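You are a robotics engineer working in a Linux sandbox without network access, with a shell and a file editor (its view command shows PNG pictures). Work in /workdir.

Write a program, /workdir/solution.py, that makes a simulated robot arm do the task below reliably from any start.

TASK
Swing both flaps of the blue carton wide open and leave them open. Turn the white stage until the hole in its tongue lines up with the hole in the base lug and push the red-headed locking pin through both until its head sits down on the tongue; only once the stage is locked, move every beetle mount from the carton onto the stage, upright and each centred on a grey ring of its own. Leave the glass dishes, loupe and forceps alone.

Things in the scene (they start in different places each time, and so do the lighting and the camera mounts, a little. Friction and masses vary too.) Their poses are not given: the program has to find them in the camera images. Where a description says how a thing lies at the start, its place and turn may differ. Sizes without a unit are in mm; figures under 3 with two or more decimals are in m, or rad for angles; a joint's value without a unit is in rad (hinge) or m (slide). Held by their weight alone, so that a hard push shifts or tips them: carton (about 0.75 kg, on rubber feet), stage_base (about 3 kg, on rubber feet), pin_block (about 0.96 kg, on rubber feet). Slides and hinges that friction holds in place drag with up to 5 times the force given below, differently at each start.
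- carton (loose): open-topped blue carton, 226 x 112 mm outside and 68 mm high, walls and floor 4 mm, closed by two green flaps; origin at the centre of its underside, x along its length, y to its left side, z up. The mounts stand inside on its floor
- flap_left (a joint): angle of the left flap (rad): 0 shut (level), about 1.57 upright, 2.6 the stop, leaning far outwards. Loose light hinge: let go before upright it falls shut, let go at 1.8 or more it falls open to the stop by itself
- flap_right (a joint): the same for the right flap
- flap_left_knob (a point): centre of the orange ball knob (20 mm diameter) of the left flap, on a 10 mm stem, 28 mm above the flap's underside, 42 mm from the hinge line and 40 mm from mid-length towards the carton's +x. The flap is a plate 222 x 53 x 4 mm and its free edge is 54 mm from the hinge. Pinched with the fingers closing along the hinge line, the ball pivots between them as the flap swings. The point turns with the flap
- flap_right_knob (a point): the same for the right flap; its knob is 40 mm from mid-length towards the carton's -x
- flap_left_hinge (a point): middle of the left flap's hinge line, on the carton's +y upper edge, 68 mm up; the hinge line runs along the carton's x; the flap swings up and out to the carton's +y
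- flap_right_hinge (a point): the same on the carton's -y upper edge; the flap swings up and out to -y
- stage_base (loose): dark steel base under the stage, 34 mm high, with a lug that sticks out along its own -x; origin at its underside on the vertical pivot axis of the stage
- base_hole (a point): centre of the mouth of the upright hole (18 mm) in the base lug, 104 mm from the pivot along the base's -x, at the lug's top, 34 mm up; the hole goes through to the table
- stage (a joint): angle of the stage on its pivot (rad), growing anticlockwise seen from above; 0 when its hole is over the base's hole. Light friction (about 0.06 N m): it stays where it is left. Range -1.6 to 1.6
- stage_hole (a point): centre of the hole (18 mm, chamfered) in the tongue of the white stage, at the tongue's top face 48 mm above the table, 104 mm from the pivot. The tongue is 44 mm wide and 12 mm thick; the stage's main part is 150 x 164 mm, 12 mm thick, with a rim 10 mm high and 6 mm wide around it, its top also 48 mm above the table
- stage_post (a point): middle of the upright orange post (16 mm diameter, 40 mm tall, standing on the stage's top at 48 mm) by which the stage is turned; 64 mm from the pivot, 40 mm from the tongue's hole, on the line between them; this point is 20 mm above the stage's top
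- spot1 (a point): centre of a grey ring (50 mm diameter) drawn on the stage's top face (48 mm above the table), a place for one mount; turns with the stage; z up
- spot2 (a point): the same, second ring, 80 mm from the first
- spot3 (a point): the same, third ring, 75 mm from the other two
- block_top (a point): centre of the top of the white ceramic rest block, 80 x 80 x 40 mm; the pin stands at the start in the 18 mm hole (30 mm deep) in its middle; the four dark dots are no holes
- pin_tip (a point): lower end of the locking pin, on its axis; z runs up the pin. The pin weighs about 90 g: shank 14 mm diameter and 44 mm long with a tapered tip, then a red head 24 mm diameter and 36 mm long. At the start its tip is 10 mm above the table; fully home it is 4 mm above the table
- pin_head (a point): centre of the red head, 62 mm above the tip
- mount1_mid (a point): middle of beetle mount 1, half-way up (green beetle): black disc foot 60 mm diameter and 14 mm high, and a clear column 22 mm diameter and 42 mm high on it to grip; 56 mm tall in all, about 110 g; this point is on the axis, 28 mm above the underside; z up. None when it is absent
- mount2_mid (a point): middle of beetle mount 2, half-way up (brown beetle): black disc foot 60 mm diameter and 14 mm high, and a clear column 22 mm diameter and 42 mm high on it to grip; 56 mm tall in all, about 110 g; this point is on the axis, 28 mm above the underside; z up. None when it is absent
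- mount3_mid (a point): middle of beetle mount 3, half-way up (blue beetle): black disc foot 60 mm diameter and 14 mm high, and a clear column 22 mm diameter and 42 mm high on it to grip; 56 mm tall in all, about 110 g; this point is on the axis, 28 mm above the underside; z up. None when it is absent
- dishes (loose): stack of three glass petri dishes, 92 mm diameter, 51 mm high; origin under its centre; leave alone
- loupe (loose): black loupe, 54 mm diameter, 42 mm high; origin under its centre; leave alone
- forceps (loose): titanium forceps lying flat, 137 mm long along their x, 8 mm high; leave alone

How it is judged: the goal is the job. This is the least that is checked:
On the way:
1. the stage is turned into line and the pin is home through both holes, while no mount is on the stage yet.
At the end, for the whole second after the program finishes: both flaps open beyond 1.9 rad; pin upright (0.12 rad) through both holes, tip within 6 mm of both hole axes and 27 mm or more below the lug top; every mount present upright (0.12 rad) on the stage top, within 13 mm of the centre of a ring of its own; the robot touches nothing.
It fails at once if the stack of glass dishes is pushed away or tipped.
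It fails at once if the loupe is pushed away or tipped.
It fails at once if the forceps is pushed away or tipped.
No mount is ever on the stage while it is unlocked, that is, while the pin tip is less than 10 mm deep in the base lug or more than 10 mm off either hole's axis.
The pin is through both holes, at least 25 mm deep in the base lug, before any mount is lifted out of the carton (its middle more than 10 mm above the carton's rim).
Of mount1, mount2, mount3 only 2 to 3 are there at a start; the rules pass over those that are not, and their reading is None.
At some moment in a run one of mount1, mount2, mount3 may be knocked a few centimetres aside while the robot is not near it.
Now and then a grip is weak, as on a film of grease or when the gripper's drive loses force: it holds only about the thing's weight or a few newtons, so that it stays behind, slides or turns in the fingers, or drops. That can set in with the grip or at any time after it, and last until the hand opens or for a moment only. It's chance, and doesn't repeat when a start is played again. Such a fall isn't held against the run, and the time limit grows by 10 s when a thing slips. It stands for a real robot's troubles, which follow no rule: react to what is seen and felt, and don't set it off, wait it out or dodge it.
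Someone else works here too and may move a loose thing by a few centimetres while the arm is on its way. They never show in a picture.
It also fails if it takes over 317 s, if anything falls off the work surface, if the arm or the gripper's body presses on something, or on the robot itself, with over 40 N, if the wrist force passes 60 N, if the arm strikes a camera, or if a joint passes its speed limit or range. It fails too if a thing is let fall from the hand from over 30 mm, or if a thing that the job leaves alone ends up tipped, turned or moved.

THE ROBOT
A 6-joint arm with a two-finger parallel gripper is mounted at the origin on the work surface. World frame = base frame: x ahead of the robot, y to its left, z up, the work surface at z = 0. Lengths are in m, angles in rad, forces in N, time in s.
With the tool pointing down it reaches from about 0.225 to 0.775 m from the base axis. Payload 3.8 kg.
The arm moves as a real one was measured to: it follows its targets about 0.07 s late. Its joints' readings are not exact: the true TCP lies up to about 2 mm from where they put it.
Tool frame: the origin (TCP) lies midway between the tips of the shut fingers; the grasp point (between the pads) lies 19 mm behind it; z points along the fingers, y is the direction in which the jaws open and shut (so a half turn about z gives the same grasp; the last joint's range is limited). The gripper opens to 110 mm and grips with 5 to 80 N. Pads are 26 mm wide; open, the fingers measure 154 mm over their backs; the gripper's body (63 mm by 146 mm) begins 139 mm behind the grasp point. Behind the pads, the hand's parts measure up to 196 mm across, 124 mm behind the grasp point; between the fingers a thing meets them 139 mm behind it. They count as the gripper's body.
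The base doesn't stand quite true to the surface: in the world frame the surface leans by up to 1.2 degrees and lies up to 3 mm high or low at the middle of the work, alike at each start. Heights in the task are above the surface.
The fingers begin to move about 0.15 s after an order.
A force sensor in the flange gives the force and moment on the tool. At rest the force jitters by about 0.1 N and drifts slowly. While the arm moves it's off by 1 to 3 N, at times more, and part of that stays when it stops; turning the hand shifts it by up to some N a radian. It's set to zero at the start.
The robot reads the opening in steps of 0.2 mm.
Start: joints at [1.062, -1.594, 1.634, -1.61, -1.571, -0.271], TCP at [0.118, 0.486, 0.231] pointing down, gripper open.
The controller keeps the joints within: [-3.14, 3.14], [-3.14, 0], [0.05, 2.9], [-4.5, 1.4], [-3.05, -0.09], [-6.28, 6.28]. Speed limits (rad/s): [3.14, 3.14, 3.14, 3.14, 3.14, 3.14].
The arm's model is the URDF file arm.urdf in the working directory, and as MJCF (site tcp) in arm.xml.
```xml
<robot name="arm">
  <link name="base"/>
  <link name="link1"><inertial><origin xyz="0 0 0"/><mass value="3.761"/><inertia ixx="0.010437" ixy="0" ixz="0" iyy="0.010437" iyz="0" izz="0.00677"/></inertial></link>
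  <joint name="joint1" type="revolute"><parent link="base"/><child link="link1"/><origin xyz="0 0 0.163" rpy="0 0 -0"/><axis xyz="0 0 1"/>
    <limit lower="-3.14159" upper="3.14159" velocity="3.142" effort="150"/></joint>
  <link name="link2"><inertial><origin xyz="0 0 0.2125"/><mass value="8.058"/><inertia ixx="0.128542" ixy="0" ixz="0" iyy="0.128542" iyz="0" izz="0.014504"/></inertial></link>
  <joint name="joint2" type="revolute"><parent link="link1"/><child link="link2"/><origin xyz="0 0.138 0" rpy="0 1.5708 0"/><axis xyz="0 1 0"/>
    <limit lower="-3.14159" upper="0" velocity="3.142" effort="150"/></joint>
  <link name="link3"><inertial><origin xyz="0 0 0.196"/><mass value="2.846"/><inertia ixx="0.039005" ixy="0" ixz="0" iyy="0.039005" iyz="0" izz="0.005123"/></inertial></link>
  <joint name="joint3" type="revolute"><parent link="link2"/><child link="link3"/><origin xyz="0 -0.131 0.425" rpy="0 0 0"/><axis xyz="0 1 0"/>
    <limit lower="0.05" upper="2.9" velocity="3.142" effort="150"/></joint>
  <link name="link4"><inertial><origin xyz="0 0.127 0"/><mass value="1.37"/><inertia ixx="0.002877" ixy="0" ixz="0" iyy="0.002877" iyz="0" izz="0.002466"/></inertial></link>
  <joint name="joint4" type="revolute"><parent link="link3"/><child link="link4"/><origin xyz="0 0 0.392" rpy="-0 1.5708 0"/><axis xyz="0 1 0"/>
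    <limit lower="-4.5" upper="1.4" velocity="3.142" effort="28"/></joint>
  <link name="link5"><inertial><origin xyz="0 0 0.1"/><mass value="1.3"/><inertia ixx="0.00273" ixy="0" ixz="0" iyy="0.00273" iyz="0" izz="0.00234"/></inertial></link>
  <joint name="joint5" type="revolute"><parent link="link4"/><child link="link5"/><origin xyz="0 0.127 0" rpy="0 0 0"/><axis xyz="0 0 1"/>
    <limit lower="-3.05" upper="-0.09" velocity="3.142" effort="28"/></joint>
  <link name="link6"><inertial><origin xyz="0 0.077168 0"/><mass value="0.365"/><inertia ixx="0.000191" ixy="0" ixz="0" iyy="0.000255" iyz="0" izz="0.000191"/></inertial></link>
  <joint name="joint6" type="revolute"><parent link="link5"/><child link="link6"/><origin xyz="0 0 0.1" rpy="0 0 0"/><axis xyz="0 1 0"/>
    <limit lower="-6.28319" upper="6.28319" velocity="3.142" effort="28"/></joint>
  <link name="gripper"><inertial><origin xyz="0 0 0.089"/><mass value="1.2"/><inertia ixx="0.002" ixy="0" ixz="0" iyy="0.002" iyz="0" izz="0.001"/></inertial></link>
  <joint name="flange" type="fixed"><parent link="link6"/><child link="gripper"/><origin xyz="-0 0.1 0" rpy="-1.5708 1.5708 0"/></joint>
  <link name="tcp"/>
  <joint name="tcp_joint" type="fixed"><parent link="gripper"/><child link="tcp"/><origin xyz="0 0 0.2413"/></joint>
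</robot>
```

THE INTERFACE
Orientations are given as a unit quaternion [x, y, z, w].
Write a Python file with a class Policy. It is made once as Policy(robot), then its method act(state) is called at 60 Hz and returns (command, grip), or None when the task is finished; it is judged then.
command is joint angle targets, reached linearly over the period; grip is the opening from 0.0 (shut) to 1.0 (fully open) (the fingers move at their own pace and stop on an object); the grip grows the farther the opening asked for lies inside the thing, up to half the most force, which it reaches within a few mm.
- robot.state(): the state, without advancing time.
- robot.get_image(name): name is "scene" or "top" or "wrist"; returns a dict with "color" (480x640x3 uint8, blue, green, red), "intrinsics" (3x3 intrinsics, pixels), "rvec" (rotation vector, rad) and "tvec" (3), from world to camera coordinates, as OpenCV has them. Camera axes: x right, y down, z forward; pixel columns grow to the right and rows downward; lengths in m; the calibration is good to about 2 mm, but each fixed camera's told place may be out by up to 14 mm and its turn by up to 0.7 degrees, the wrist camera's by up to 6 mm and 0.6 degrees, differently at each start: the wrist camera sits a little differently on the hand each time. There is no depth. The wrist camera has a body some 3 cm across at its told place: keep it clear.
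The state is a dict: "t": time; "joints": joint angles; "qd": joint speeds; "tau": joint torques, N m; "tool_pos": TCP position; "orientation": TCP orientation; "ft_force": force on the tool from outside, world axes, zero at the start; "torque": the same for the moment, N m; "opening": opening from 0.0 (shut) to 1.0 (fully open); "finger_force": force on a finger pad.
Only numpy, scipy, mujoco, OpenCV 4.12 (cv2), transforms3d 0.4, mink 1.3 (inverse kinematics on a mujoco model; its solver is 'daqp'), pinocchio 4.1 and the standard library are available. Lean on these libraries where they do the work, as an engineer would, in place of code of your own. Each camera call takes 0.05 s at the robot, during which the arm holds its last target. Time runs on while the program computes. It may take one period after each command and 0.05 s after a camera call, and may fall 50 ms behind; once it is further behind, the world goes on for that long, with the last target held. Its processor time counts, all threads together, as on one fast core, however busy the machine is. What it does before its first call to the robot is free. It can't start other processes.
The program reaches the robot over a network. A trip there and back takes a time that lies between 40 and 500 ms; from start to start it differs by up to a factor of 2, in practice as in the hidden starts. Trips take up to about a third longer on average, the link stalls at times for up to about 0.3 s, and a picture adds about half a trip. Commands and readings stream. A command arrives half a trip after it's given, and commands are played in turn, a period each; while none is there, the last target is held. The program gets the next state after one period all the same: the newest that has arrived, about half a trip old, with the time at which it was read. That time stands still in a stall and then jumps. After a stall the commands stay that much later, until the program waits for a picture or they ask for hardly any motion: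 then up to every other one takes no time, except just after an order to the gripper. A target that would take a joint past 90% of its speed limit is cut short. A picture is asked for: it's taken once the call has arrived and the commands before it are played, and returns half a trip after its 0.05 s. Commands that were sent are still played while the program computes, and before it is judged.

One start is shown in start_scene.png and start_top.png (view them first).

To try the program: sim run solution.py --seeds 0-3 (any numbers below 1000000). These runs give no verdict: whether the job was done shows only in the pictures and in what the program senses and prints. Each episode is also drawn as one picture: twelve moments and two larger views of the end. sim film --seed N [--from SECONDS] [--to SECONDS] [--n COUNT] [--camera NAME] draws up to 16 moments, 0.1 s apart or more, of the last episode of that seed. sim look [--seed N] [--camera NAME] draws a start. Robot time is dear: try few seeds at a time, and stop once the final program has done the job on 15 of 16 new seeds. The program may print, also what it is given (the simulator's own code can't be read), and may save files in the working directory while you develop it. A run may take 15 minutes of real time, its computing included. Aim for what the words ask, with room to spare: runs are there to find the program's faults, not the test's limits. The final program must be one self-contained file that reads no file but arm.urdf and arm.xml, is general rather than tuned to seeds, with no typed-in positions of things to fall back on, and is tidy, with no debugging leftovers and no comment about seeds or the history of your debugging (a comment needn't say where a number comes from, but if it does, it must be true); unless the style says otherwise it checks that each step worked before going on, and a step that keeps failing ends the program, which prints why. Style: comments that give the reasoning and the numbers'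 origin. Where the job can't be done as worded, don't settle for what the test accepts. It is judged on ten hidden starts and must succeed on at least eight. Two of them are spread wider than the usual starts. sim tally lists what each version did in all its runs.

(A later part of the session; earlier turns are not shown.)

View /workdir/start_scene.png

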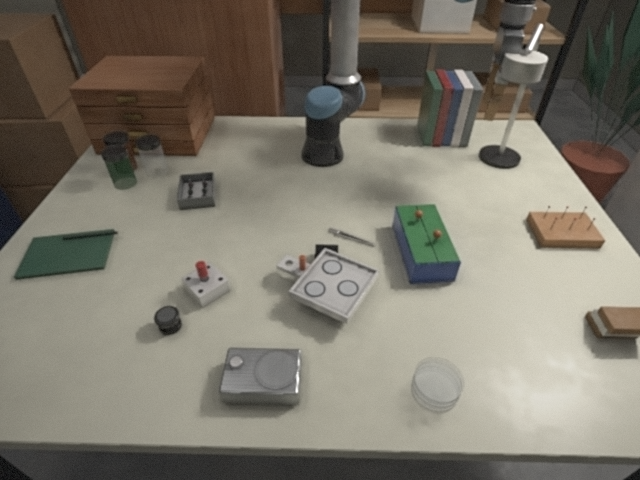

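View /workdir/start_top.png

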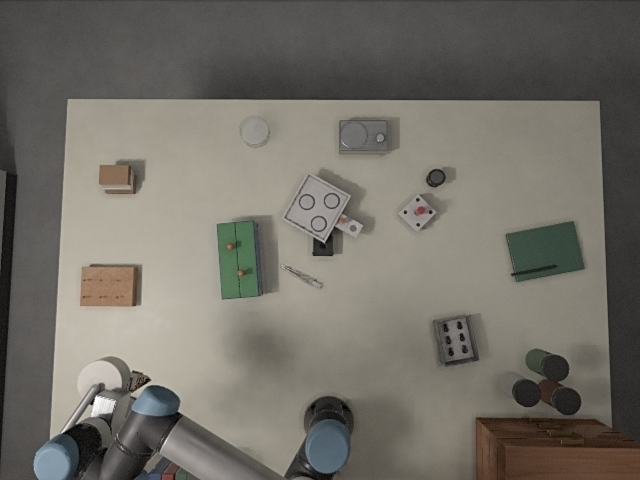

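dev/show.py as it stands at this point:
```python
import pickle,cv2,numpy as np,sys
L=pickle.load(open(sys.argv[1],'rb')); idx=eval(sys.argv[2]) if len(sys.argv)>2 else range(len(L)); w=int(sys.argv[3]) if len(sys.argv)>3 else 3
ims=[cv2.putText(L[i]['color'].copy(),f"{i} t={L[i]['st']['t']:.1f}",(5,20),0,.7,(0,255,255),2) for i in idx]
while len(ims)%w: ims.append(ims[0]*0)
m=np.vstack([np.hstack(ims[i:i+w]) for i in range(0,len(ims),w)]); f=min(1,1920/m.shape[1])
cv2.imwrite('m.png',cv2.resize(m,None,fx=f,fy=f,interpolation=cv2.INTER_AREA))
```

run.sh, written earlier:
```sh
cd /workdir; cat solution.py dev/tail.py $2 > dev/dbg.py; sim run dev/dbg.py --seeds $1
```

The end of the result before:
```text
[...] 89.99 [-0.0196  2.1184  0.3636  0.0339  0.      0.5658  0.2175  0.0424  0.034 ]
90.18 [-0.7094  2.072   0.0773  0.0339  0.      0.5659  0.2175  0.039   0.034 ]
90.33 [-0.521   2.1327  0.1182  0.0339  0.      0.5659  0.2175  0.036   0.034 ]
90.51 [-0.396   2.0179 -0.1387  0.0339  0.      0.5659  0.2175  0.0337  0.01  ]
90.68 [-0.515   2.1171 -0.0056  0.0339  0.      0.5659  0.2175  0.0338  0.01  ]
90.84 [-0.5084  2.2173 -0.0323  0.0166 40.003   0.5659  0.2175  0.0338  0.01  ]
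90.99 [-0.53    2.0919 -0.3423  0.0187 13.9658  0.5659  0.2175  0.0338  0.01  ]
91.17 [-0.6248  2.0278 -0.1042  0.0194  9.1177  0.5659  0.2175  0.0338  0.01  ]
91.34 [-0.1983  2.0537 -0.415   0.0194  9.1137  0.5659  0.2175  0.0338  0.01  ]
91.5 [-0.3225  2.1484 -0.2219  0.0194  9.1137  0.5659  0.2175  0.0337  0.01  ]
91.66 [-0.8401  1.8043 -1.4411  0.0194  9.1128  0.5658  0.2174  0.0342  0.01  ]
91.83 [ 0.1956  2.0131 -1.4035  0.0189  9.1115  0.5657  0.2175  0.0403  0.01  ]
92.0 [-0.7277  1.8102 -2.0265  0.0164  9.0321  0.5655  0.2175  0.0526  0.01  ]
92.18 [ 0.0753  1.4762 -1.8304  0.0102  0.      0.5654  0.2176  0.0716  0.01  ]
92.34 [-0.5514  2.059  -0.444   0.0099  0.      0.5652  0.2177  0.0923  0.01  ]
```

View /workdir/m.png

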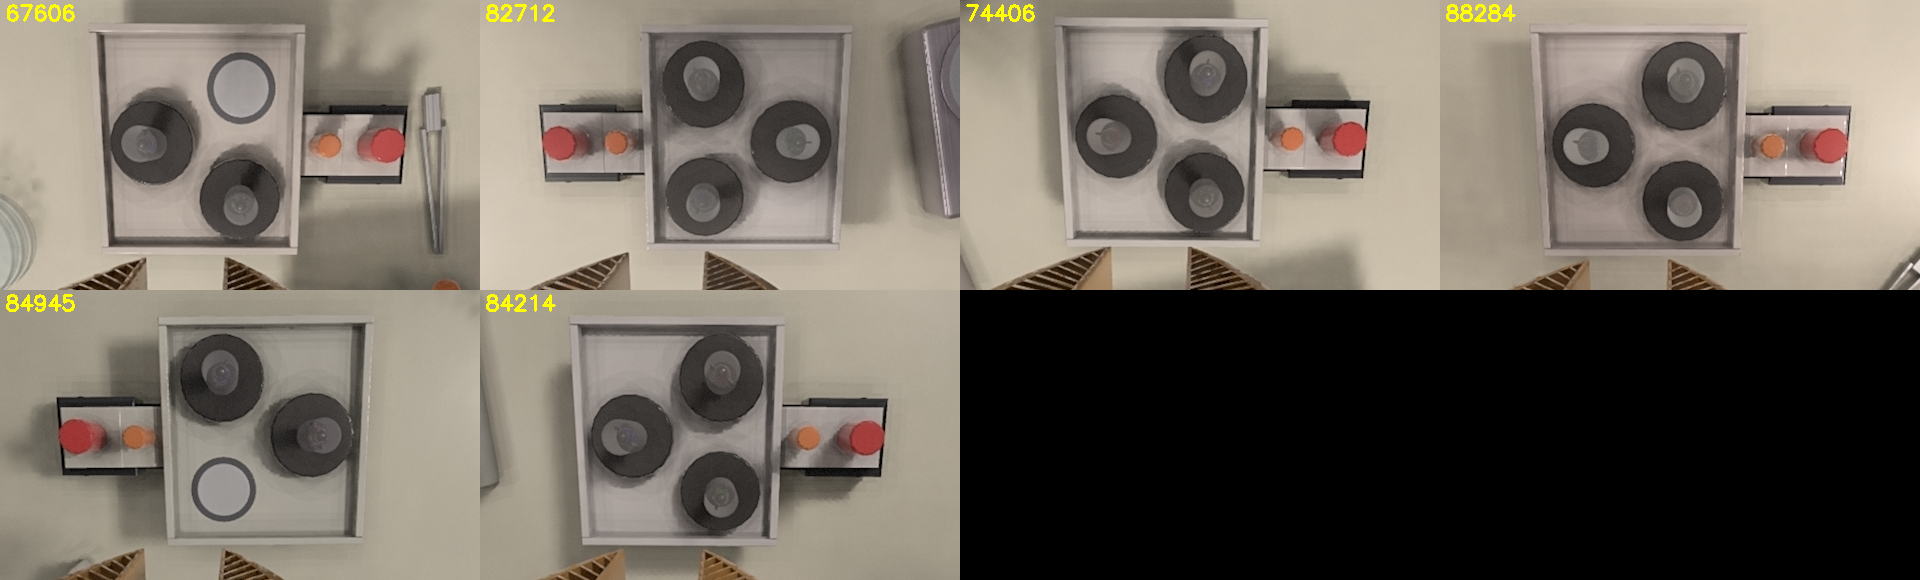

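```bash
cd /workdir; cat > dev/inj.py <<'E'

# drop injection: loosen the grip for a moment, some time after a grasp
import random
ST=dict(t=None,n=0)
_g=Hand.grasp
def g2(self,w):
    r=yield from _g(self,w)
    kind='pin' if w>.023 else 'mount'
    if r and PLAN[kind]:
        d=PLAN[kind].pop(0)
        if d: ST['t']=self.state['t']+random.uniform(*d); ST['w']=w; ST['t0']=self.state['t']; ST['said']=False
    return r
Hand.grasp=g2
def inject(p,state,r):
    if ST['t'] and ST['t']<state['t']<ST['t']+.45:
        if not ST['said']: ST['said']=True; print(f"INJECT at {state['t']:.1f} (+{state['t']-ST['t0']:.1f})",p.hand.pose); dbg('INJECT',p.hand.pose)
        return r[0],(ST['w']+.0005)/.11
    return r
E
(cat dev/inj.py; echo "PLAN=dict(pin=[],mount=[(1.5,2.0),(2.0,2.6),(2.6,4.5)])") > dev/i1.py; sh dev/run.sh 4-6 dev/i1.py;  (cat dev/inj.py; echo "PLAN=dict(pin=[(1.3,2.2)],mount=[])") > dev/i2.py; sh dev/run.sh 7-8 dev/i2.py
```

```text
seed 4: ran (148.05 s, 1.94 s of it while the program computed)
  peaks (forces smoothed over 0.04 s; joint_speed as a share of its limit): {'wrist_N': 18.41, 'joint_speed': 0.6}
  printed:
    15 s: opening the left flap
    25 s: opening the right flap
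    37 s: turning the stage by -1.098 rad
    52 s: picking up the pin
    73 s: the stage is locked
    75 s: picking up a mount
    INJECT at 82.8 (+1.7) [ 0.6372  0.2045  0.148  -5.4105  0.    ]
    84 s: picking up a mount
    INJECT at 91.7 (+2.6) [ 0.6902 -0.0111  0.164  -4.942   0.    ]
    98 s: picking up a mount
    INJECT at 108.0 (+4.4) [ 0.6361 -0.1104  0.102  -4.9418  0.    ]
    113 s: picking up a mount
    131 s: picking up a mount
    done: flaps open, stage locked, every mount on a ring
    log 82712 surface [-0.0082  0.0118 -0.0038]
seed 5: ran (146.9 s, 1.98 s of it while the program computed)
  peaks (forces smoothed over 0.04 s; joint_speed as a share of its limit): {'wrist_N': 13.78, 'joint_speed': 0.63}; upsets: ['mount3 knocked at 54.3 s']
  printed:
    15 s: opening the left flap
    24 s: opening the right flap
    36 s: turning the stage by -0.442 rad
    46 s: turning the stage by 0.014 rad
    59 s: picking up the pin
    79 s: the stage is locked
    81 s: picking up a mount
    INJECT at 87.8 (+1.5) [ 0.5811  0.1845  0.1484 -5.0608  0.    ]
    89 s: the mount slipped out
    91 s: picking up a mount
    INJECT at 98.8 (+2.4) [ 0.6163 -0.0208  0.1619 -5.036   0.    ]
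    106 s: picking up a mount
    115 s: picking up a mount
    INJECT at 122.7 (+3.0) [ 0.6315 -0.053   0.1639 -5.0322  0.    ]
    130 s: picking up a mount
    done: flaps open, stage locked, every mount on a ring
    log 74406 surface [-0.0081  0.012  -0.0024]
seed 6: ran (134.49 s, 1.46 s of it while the program computed)
  peaks (forces smoothed over 0.04 s; joint_speed as a share of its limit): {'wrist_N': 22.07, 'joint_speed': 0.69}; upsets: ['mount1 knocked at 23.6 s']
  printed:
    15 s: opening the left flap
    24 s: opening the right flap
    36 s: turning the stage by -0.943 rad
    52 s: picking up the pin
    72 s: the stage is locked
    74 s: picking up a mount
    INJECT at 81.0 (+1.6) [ 0.4988  0.2863  0.1487 -4.718   0.    ]
    83 s: the mount slipped out
    85 s: picking up a mount
    INJECT at 92.5 (+2.2) [ 0.6015  0.0997  0.1578 -4.9876  0.    ]
    100 s: picking up a mount
    INJECT at 108.3 (+2.9) [ 0.6211 -0.0132  0.164  -4.8321  0.    ]
    117 s: picking up a mount
    done: flaps open, stage locked, every mount on a ring
    log 88284 surface [-0.0081  0.0118 -0.0027]
seed 4 drawn, picture: /workdir/pics/film_16_4.png
seed 5 drawn, picture: /workdir/pics/film_16_5.png
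seed 6 drawn, picture: /workdir/pics/film_16_6.png
3 run
seed 7: stopped at 86.99 s: the force at the wrist passed 60 N (86.99 s, 0.23 s of it while the program computed)
  peaks (forces smoothed over 0.04 s; joint_speed as a share of its limit): {'wrist_N': 68.76, 'joint_speed': 0.72}; upsets: ['mount2 knocked at 34.2 s']
  printed:
    16 s: opening the left flap
    25 s: opening the right flap
    38 s: turning the stage by -1.037 rad
    51 s: turning the stage by 0.010 rad
    64 s: picking up the pin
    INJECT at 69.7 (+1.6) [ 0.4666 -0.2439  0.1534 -3.3026  0.    ]
    71 s: the pin slipped out
    86 s: picking up the pin
seed 8: ran (80.72 s, 0.25 s of it while the program computed)
  peaks (forces smoothed over 0.04 s; joint_speed as a share of its limit): {'wrist_N': 4.33, 'joint_speed': 0.61}; upsets: ['mount3 knocked at 15.1 s', 'stage_base was moved 16 mm at 36.5 s']
  printed:
    15 s: opening the left flap
    25 s: opening the right flap
    38 s: turning the stage by -0.488 rad
    52 s: picking up the pin
    INJECT at 57.3 (+1.4) [ 0.5066 -0.2594  0.1511 -6.2447  0.    ]
    59 s: the pin slipped out
    stopped: the pin would not go home
    log 84214 surface [-0.0081  0.0118 -0.0029]
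seed 7 drawn, picture: /workdir/pics/film_18_7.png
seed 8 drawn, picture: /workdir/pics/film_18_8.png
2 run
```

```bash
cd /workdir; sed -n '/INJECT/,$p' dev/txt_74406 | grep -v find_round; sed -n '/INJECT/,$p' dev/txt_88284| grep -v find_round; sed -n '/INJECT/,$p' dev/txt_82712| grep -v find_round; python3 -c "
import cv2,numpy as np
cv2.imwrite('m.png',np.vstack([np.hstack([cv2.imread(f'pics/film_{a}.png')[675:] for a in r]) for r in (['16_4','16_5'],['16_6','18_7'],['18_8','18_8'])])[:,:2400])"
```

View /workdir/m.png

```text
  [87.8 #24] INJECT [ 0.5811  0.1845  0.1484 -5.0608  0.    ]
  [89.2 #25] find_stage ([ 0.5875 -0.1102], -0.3204, -0.3198)
  [89.2 #25] find_mounts []
  [89.2 #25] ** the mount slipped out
  [91.3 #26] find_carton ([0.58   0.1778], -0.0988, [2.6000, 2.6000])
  [91.3 #26] find_mounts [[0.6557 0.1499], [0.5108 0.1903]]
  [91.3 #26] ** picking up a mount
  [92.5 #27] find_mounts [[0.5106 0.1907]]
  [95.7 #27] feel True pose [ 0.5107  0.1905  0.036  -5.0615  0.    ] open 0.0339 ff 0.0
  [96.4 #27] grasp True pose [ 0.5107  0.1905  0.036  -5.0615  0.    ] open 0.0187 ff 40.0
  [98.8 #27] INJECT [ 0.6163 -0.0208  0.1619 -5.036   0.    ]
  [99.4 #28] find_stage ([ 0.5875 -0.1102], -0.3196, -0.3198)
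  [99.4 #28] find_mounts [[ 0.6436 -0.0927]]
  [102.9 #28] feel True pose [ 0.5693 -0.1463  0.079  -5.0322  0.    ] open 0.0099 ff 0.0
  [106.2 #29] find_carton ([0.5791 0.1778], -0.0991, [2.6000, 2.6000])
  [106.2 #29] find_mounts [[0.6556 0.1499]]
  [106.2 #29] ** picking up a mount
  [108.3 #30] find_mounts [[0.6554 0.15  ]]
  [112.0 #30] feel False pose [ 0.6555  0.1499  0.0374 -6.4577  0.    ] open 0.0339 ff 1.6
  [114.6 #31] find_carton ([0.5807 0.1765], -0.1036, [2.6000, 2.6000])
  [114.6 #31] find_mounts [[0.6555 0.1485]]
  [114.6 #31] ** picking up a mount
  [115.8 #32] find_mounts [[0.6551 0.1489]]
  [119.0 #32] feel True pose [ 0.6553  0.1487  0.036  -5.5851  0.    ] open 0.0339 ff 2.7
  [119.7 #32] grasp True pose [ 0.6553  0.1487  0.036  -5.5851  0.    ] open 0.0187 ff 40.0
  [122.4 #33] find_stage ([ 0.5878 -0.1104], -0.3279, -0.3204)
  [122.4 #33] find_mounts [[ 0.6438 -0.0928]]
  [122.7 #33] INJECT [ 0.6315 -0.053   0.1639 -5.0322  0.    ]
  [125.1 #33] feel False pose [ 0.5693 -0.1463  0.0978 -5.0322  0.    ] open 0.0099 ff 4.2
  [128.4 #34] find_carton ([0.5806 0.1764], -0.1035, [2.6000, 2.6000])
  [128.4 #34] find_mounts []
  [130.4 #35] find_stage ([ 0.5877 -0.1102], -0.3162, -0.3195)
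  [130.4 #35] find_mounts [[ 0.6436 -0.0926]]
  [130.4 #35] ** picking up a mount
  [131.5 #36] find_mounts [[ 0.6437 -0.0923]]
  [134.2 #36] feel True pose [ 0.6437 -0.0925  0.08   -5.0328  0.    ] open 0.0339 ff 0.0
  [134.9 #36] grasp True pose [ 0.6437 -0.0925  0.08   -5.0328  0.    ] open 0.0187 ff 40.0
  [136.5 #37] find_stage ([ 0.5876 -0.1102], -0.3187, -0.3199)
  [136.5 #37] find_mounts []
  [139.5 #37] feel True pose [ 0.6427 -0.1284  0.079  -5.0318  0.    ] open 0.0182 ff 20.1
  [142.6 #38] find_carton ([0.5804 0.1772], -0.0960, [2.6000, 2.6000])
  [142.6 #38] find_mounts []
  [144.6 #39] find_stage ([ 0.5876 -0.1102], -0.3176, -0.3195)
  [144.6 #39] find_mounts [[ 0.6427 -0.1284]]
  [81.0 #22] INJECT [ 0.4988  0.2863  0.1487 -4.718   0.    ]
  [82.7 #23] find_stage ([ 0.5891 -0.0789], -0.1244, -0.1189)
  [82.7 #23] find_mounts []
  [82.7 #23] ** the mount slipped out
  [85.3 #24] find_carton ([0.5593 0.2822], 0.0497, [2.6000, 2.6000])
  [85.3 #24] find_mounts [[0.6297 0.2737], [0.5707 0.2793]]
  [85.3 #24] ** picking up a mount
  [86.5 #25] find_mounts [[0.5702 0.2789]]
  [89.6 #25] feel True pose [ 0.5704  0.2791  0.036  -5.236   0.    ] open 0.0339 ff 0.0
  [90.3 #25] grasp True pose [ 0.5704  0.2791  0.036  -5.236   0.    ] open 0.0187 ff 40.0
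  [92.5 #25] INJECT [ 0.6015  0.0997  0.1578 -4.9876  0.    ]
  [93.2 #26] find_stage ([ 0.5891 -0.0789], -0.1244, -0.1198)
  [93.2 #26] find_mounts []
  [96.4 #26] feel True pose [ 0.6466 -0.0861  0.079  -4.8313  0.    ] open 0.0099 ff 0.0
  [99.9 #27] find_carton ([0.5599 0.2818], 0.0490, [2.6000, 2.6000])
  [99.9 #27] find_mounts [[0.6307 0.2733]]
  [99.9 #27] ** picking up a mount
  [101.2 #28] find_mounts [[0.6299 0.2729]]
  [104.7 #28] feel True pose [ 0.6303  0.2731  0.036  -5.4105  0.    ] open 0.0339 ff 0.0
  [105.4 #28] grasp True pose [ 0.6303  0.2731  0.036  -5.4105  0.    ] open 0.0187 ff 40.0
  [108.3 #28] INJECT [ 0.6211 -0.0132  0.164  -4.8321  0.    ]
  [108.5 #29] find_stage ([ 0.5891 -0.0789], -0.1244, -0.1203)
  [108.5 #29] find_mounts []
  [111.5 #29] feel True pose [ 0.6466 -0.0861  0.079  -4.8321  0.    ] open 0.0099 ff 0.0
  [115.1 #30] find_carton ([0.5584 0.282 ], 0.0493, [2.6000, 2.6000])
  [115.1 #30] find_mounts []
  [117.4 #31] find_stage ([ 0.5891 -0.0787], -0.1245, -0.1192)
  [117.4 #31] find_mounts [[ 0.6153 -0.0302]]
  [117.4 #31] ** picking up a mount
  [118.4 #32] find_mounts [[ 0.6154 -0.0294]]
  [120.8 #32] feel True pose [ 0.6154 -0.0298  0.08   -4.8327  0.    ] open 0.0339 ff 0.0
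  [121.5 #32] grasp True pose [ 0.6154 -0.0298  0.08   -4.8327  0.    ] open 0.0187 ff 40.0
  [123.1 #33] find_stage ([ 0.5891 -0.0787], -0.1243, -0.1196)
  [123.1 #33] find_mounts []
  [126.5 #33] feel False pose [ 0.6467 -0.0859  0.08   -4.8316  0.    ] open 0.0187 ff 40.0
  [130.0 #34] find_carton ([0.56   0.2816], 0.0510, [2.6000, 2.6000])
  [130.0 #34] find_mounts []
  [132.3 #35] find_stage ([ 0.5891 -0.0787], -0.1243, -0.1199)
  [132.3 #35] find_mounts [[ 0.6463 -0.0875]]
  [82.8 #22] INJECT [ 0.6372  0.2045  0.148  -5.4105  0.    ]
  [83.8 #23] find_carton ([0.6326 0.2003], -0.3911, [2.6000, 2.6000])
  [83.8 #23] find_mounts [[0.6981 0.174 ], [0.6371 0.2043], [0.5666 0.2175]]
  [83.8 #23] ** picking up a mount
  [85.0 #24] find_mounts [[0.6371 0.2048]]
  [88.4 #24] feel True pose [ 0.6371  0.2045  0.036  -5.4105  0.    ] open 0.0339 ff 0.0
  [89.2 #24] grasp True pose [ 0.6371  0.2045  0.036  -5.4105  0.    ] open 0.0166 ff 40.0
  [91.7 #24] INJECT [ 0.6902 -0.0111  0.164  -4.942   0.    ]
  [91.9 #25] find_stage ([ 0.6512 -0.0729], -0.2338, -0.2294)
  [91.9 #25] find_mounts []
  [95.1 #25] feel True pose [ 0.7076 -0.0864  0.079  -4.942   0.    ] open 0.0099 ff 0.0
  [98.1 #26] find_carton ([0.6335 0.202 ], -0.3932, [2.6000, 2.6000])
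  [98.1 #26] find_mounts [[0.5668 0.2176], [0.6976 0.1741]]
  [98.1 #26] ** picking up a mount
  [99.4 #27] find_mounts [[0.6981 0.1744]]
  [102.7 #27] feel True pose [ 0.6979  0.1743  0.036  -5.5851  0.    ] open 0.0339 ff 0.0
  [103.5 #27] grasp True pose [ 0.6979  0.1743  0.036  -5.5851  0.    ] open 0.0166 ff 40.0
  [106.1 #28] find_stage ([ 0.6512 -0.0729], -0.2342, -0.2288)
  [106.1 #28] find_mounts [[ 0.681  -0.0325]]
  [108.0 #28] INJECT [ 0.6361 -0.1104  0.102  -4.9418  0.    ]
  [109.9 #28] feel True pose [ 0.6361 -0.1104  0.079  -4.9418  0.    ] open 0.0185 ff 19.6
  [113.1 #29] find_carton ([0.6335 0.2002], -0.3935, [2.6000, 2.6000])
  [113.1 #29] find_mounts [[0.5666 0.2176]]
  [113.1 #29] ** picking up a mount
  [114.9 #30] find_mounts [[0.566  0.2175]]
  [118.3 #30] feel True pose [ 0.5663  0.2175  0.036  -3.8397  0.    ] open 0.0339 ff 0.0
  [119.1 #30] grasp True pose [ 0.5663  0.2175  0.036  -3.8397  0.    ] open 0.0166 ff 40.0
  [122.0 #31] find_stage ([ 0.6513 -0.0727], -0.2360, -0.2279)
  [122.0 #31] find_mounts [[ 0.6362 -0.1106], [ 0.681  -0.0324]]
  [125.8 #31] feel False pose [ 0.7076 -0.0863  0.0807 -4.9412  0.    ] open 0.0166 ff 40.0
  [128.9 #32] find_carton ([0.6335 0.2009], -0.3914, [2.6000, 2.5000])
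  [128.9 #32] find_mounts []
  [130.8 #33] find_stage ([ 0.6511 -0.0727], -0.2343, -0.2280)
  [130.8 #33] find_mounts [[ 0.6362 -0.1106], [ 0.6806 -0.033 ], [ 0.7075 -0.0867]]
  [130.8 #33] ** picking up a mount
  [131.8 #34] find_mounts [[ 0.6805 -0.0328]]
  [134.8 #34] feel True pose [ 0.6806 -0.0329  0.08   -4.9403  0.    ] open 0.0339 ff 0.0
  [135.6 #34] grasp True pose [ 0.6806 -0.0329  0.08   -4.9403  0.    ] open 0.0166 ff 40.0
  [137.2 #35] find_stage ([ 0.6511 -0.0728], -0.2362, -0.2290)
  [137.2 #35] find_mounts [[ 0.7076 -0.0867], [ 0.6362 -0.1106]]
  [141.1 #35] feel False pose [ 0.6546 -0.0325  0.0801 -4.9404  0.    ] open 0.0166 ff 40.0
  [143.8 #36] find_carton ([0.6332 0.2002], -0.3911, [2.6000, 2.6000])
  [143.8 #36] find_mounts []
  [145.7 #37] find_stage ([ 0.6513 -0.0727], -0.2348, -0.2274)
  [145.7 #37] find_mounts [[ 0.6546 -0.0326], [ 0.7075 -0.0867], [ 0.6362 -0.1106]]
```

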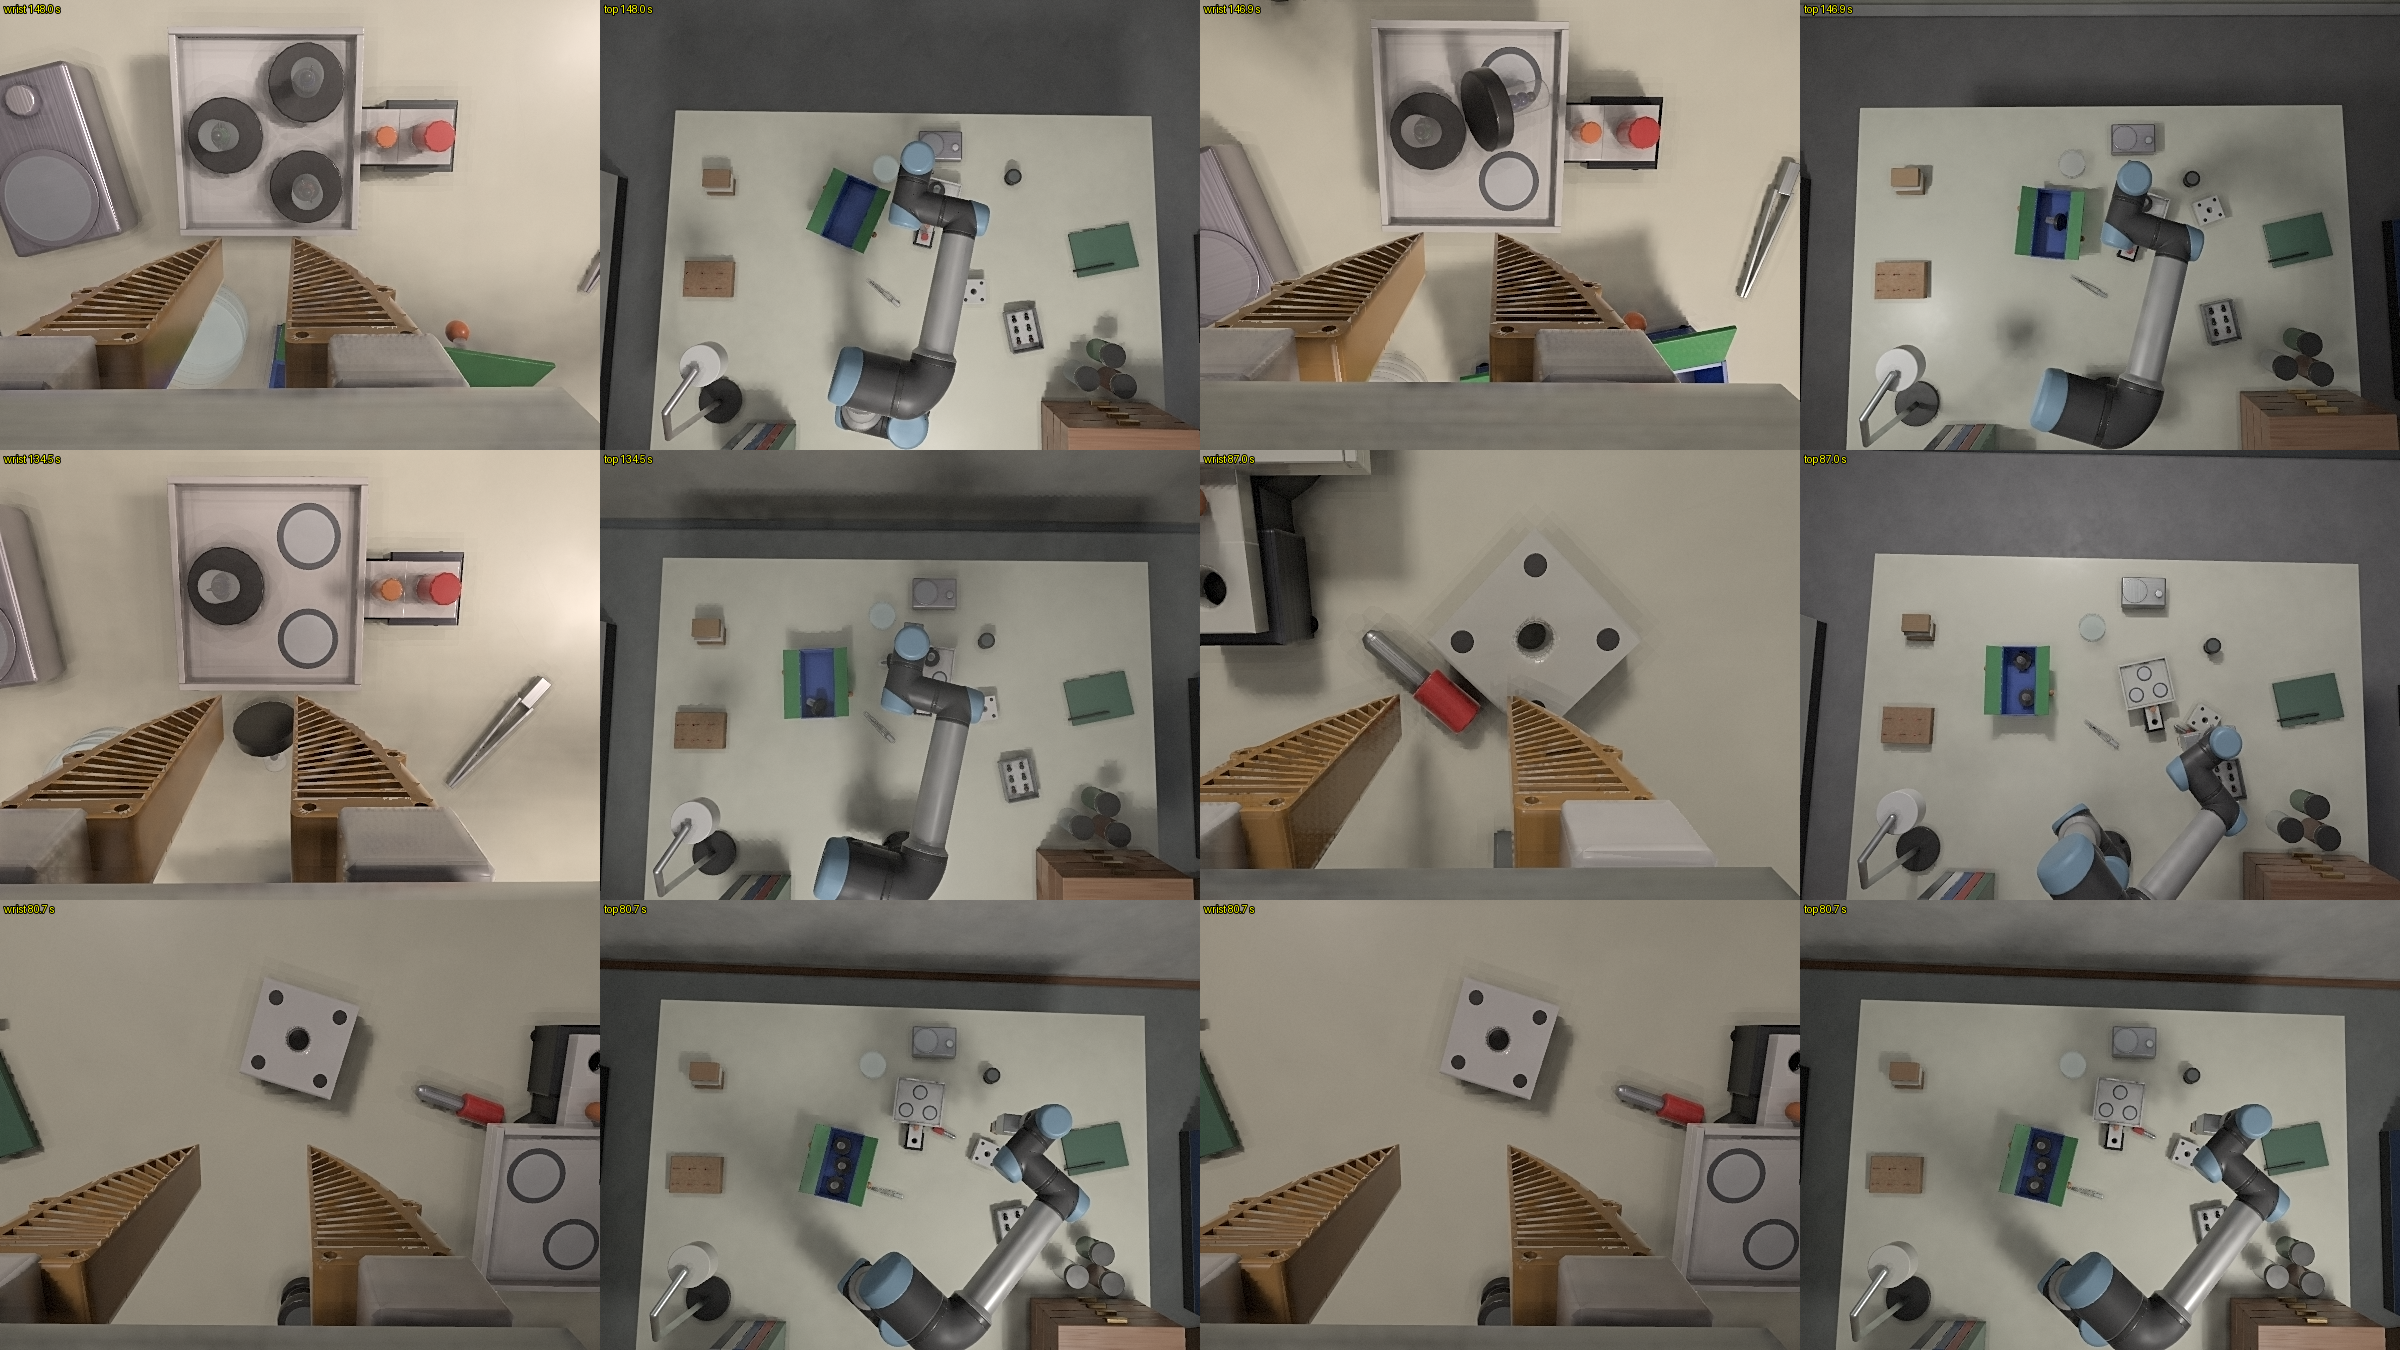

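```bash
cd /workdir; mkdir -p dev/keep; for t in 74406 88284 84214; do cp dev/log_$t.pk dev/log_d$t.pk; done; sim film --seed 7 --from 70 --to 85 --n 12 --camera wrist; python3 dev/show.py dev/log_74406.pk "[26,29,35,39]" 4; cp m.png m1.png; python3 dev/show.py dev/log_88284.pk "[24,27,34,35]" 4; python3 -c "
import cv2,numpy as np
cv2.imwrite('m.png',np.vstack([cv2.imread('m1.png'),cv2.imread('m.png')]))"; cp $(ls -t pics/* | head -1) m2.png
```

View /workdir/m.png

View /workdir/m2.png

```text
picture: /workdir/pics/part_0_7.png
```

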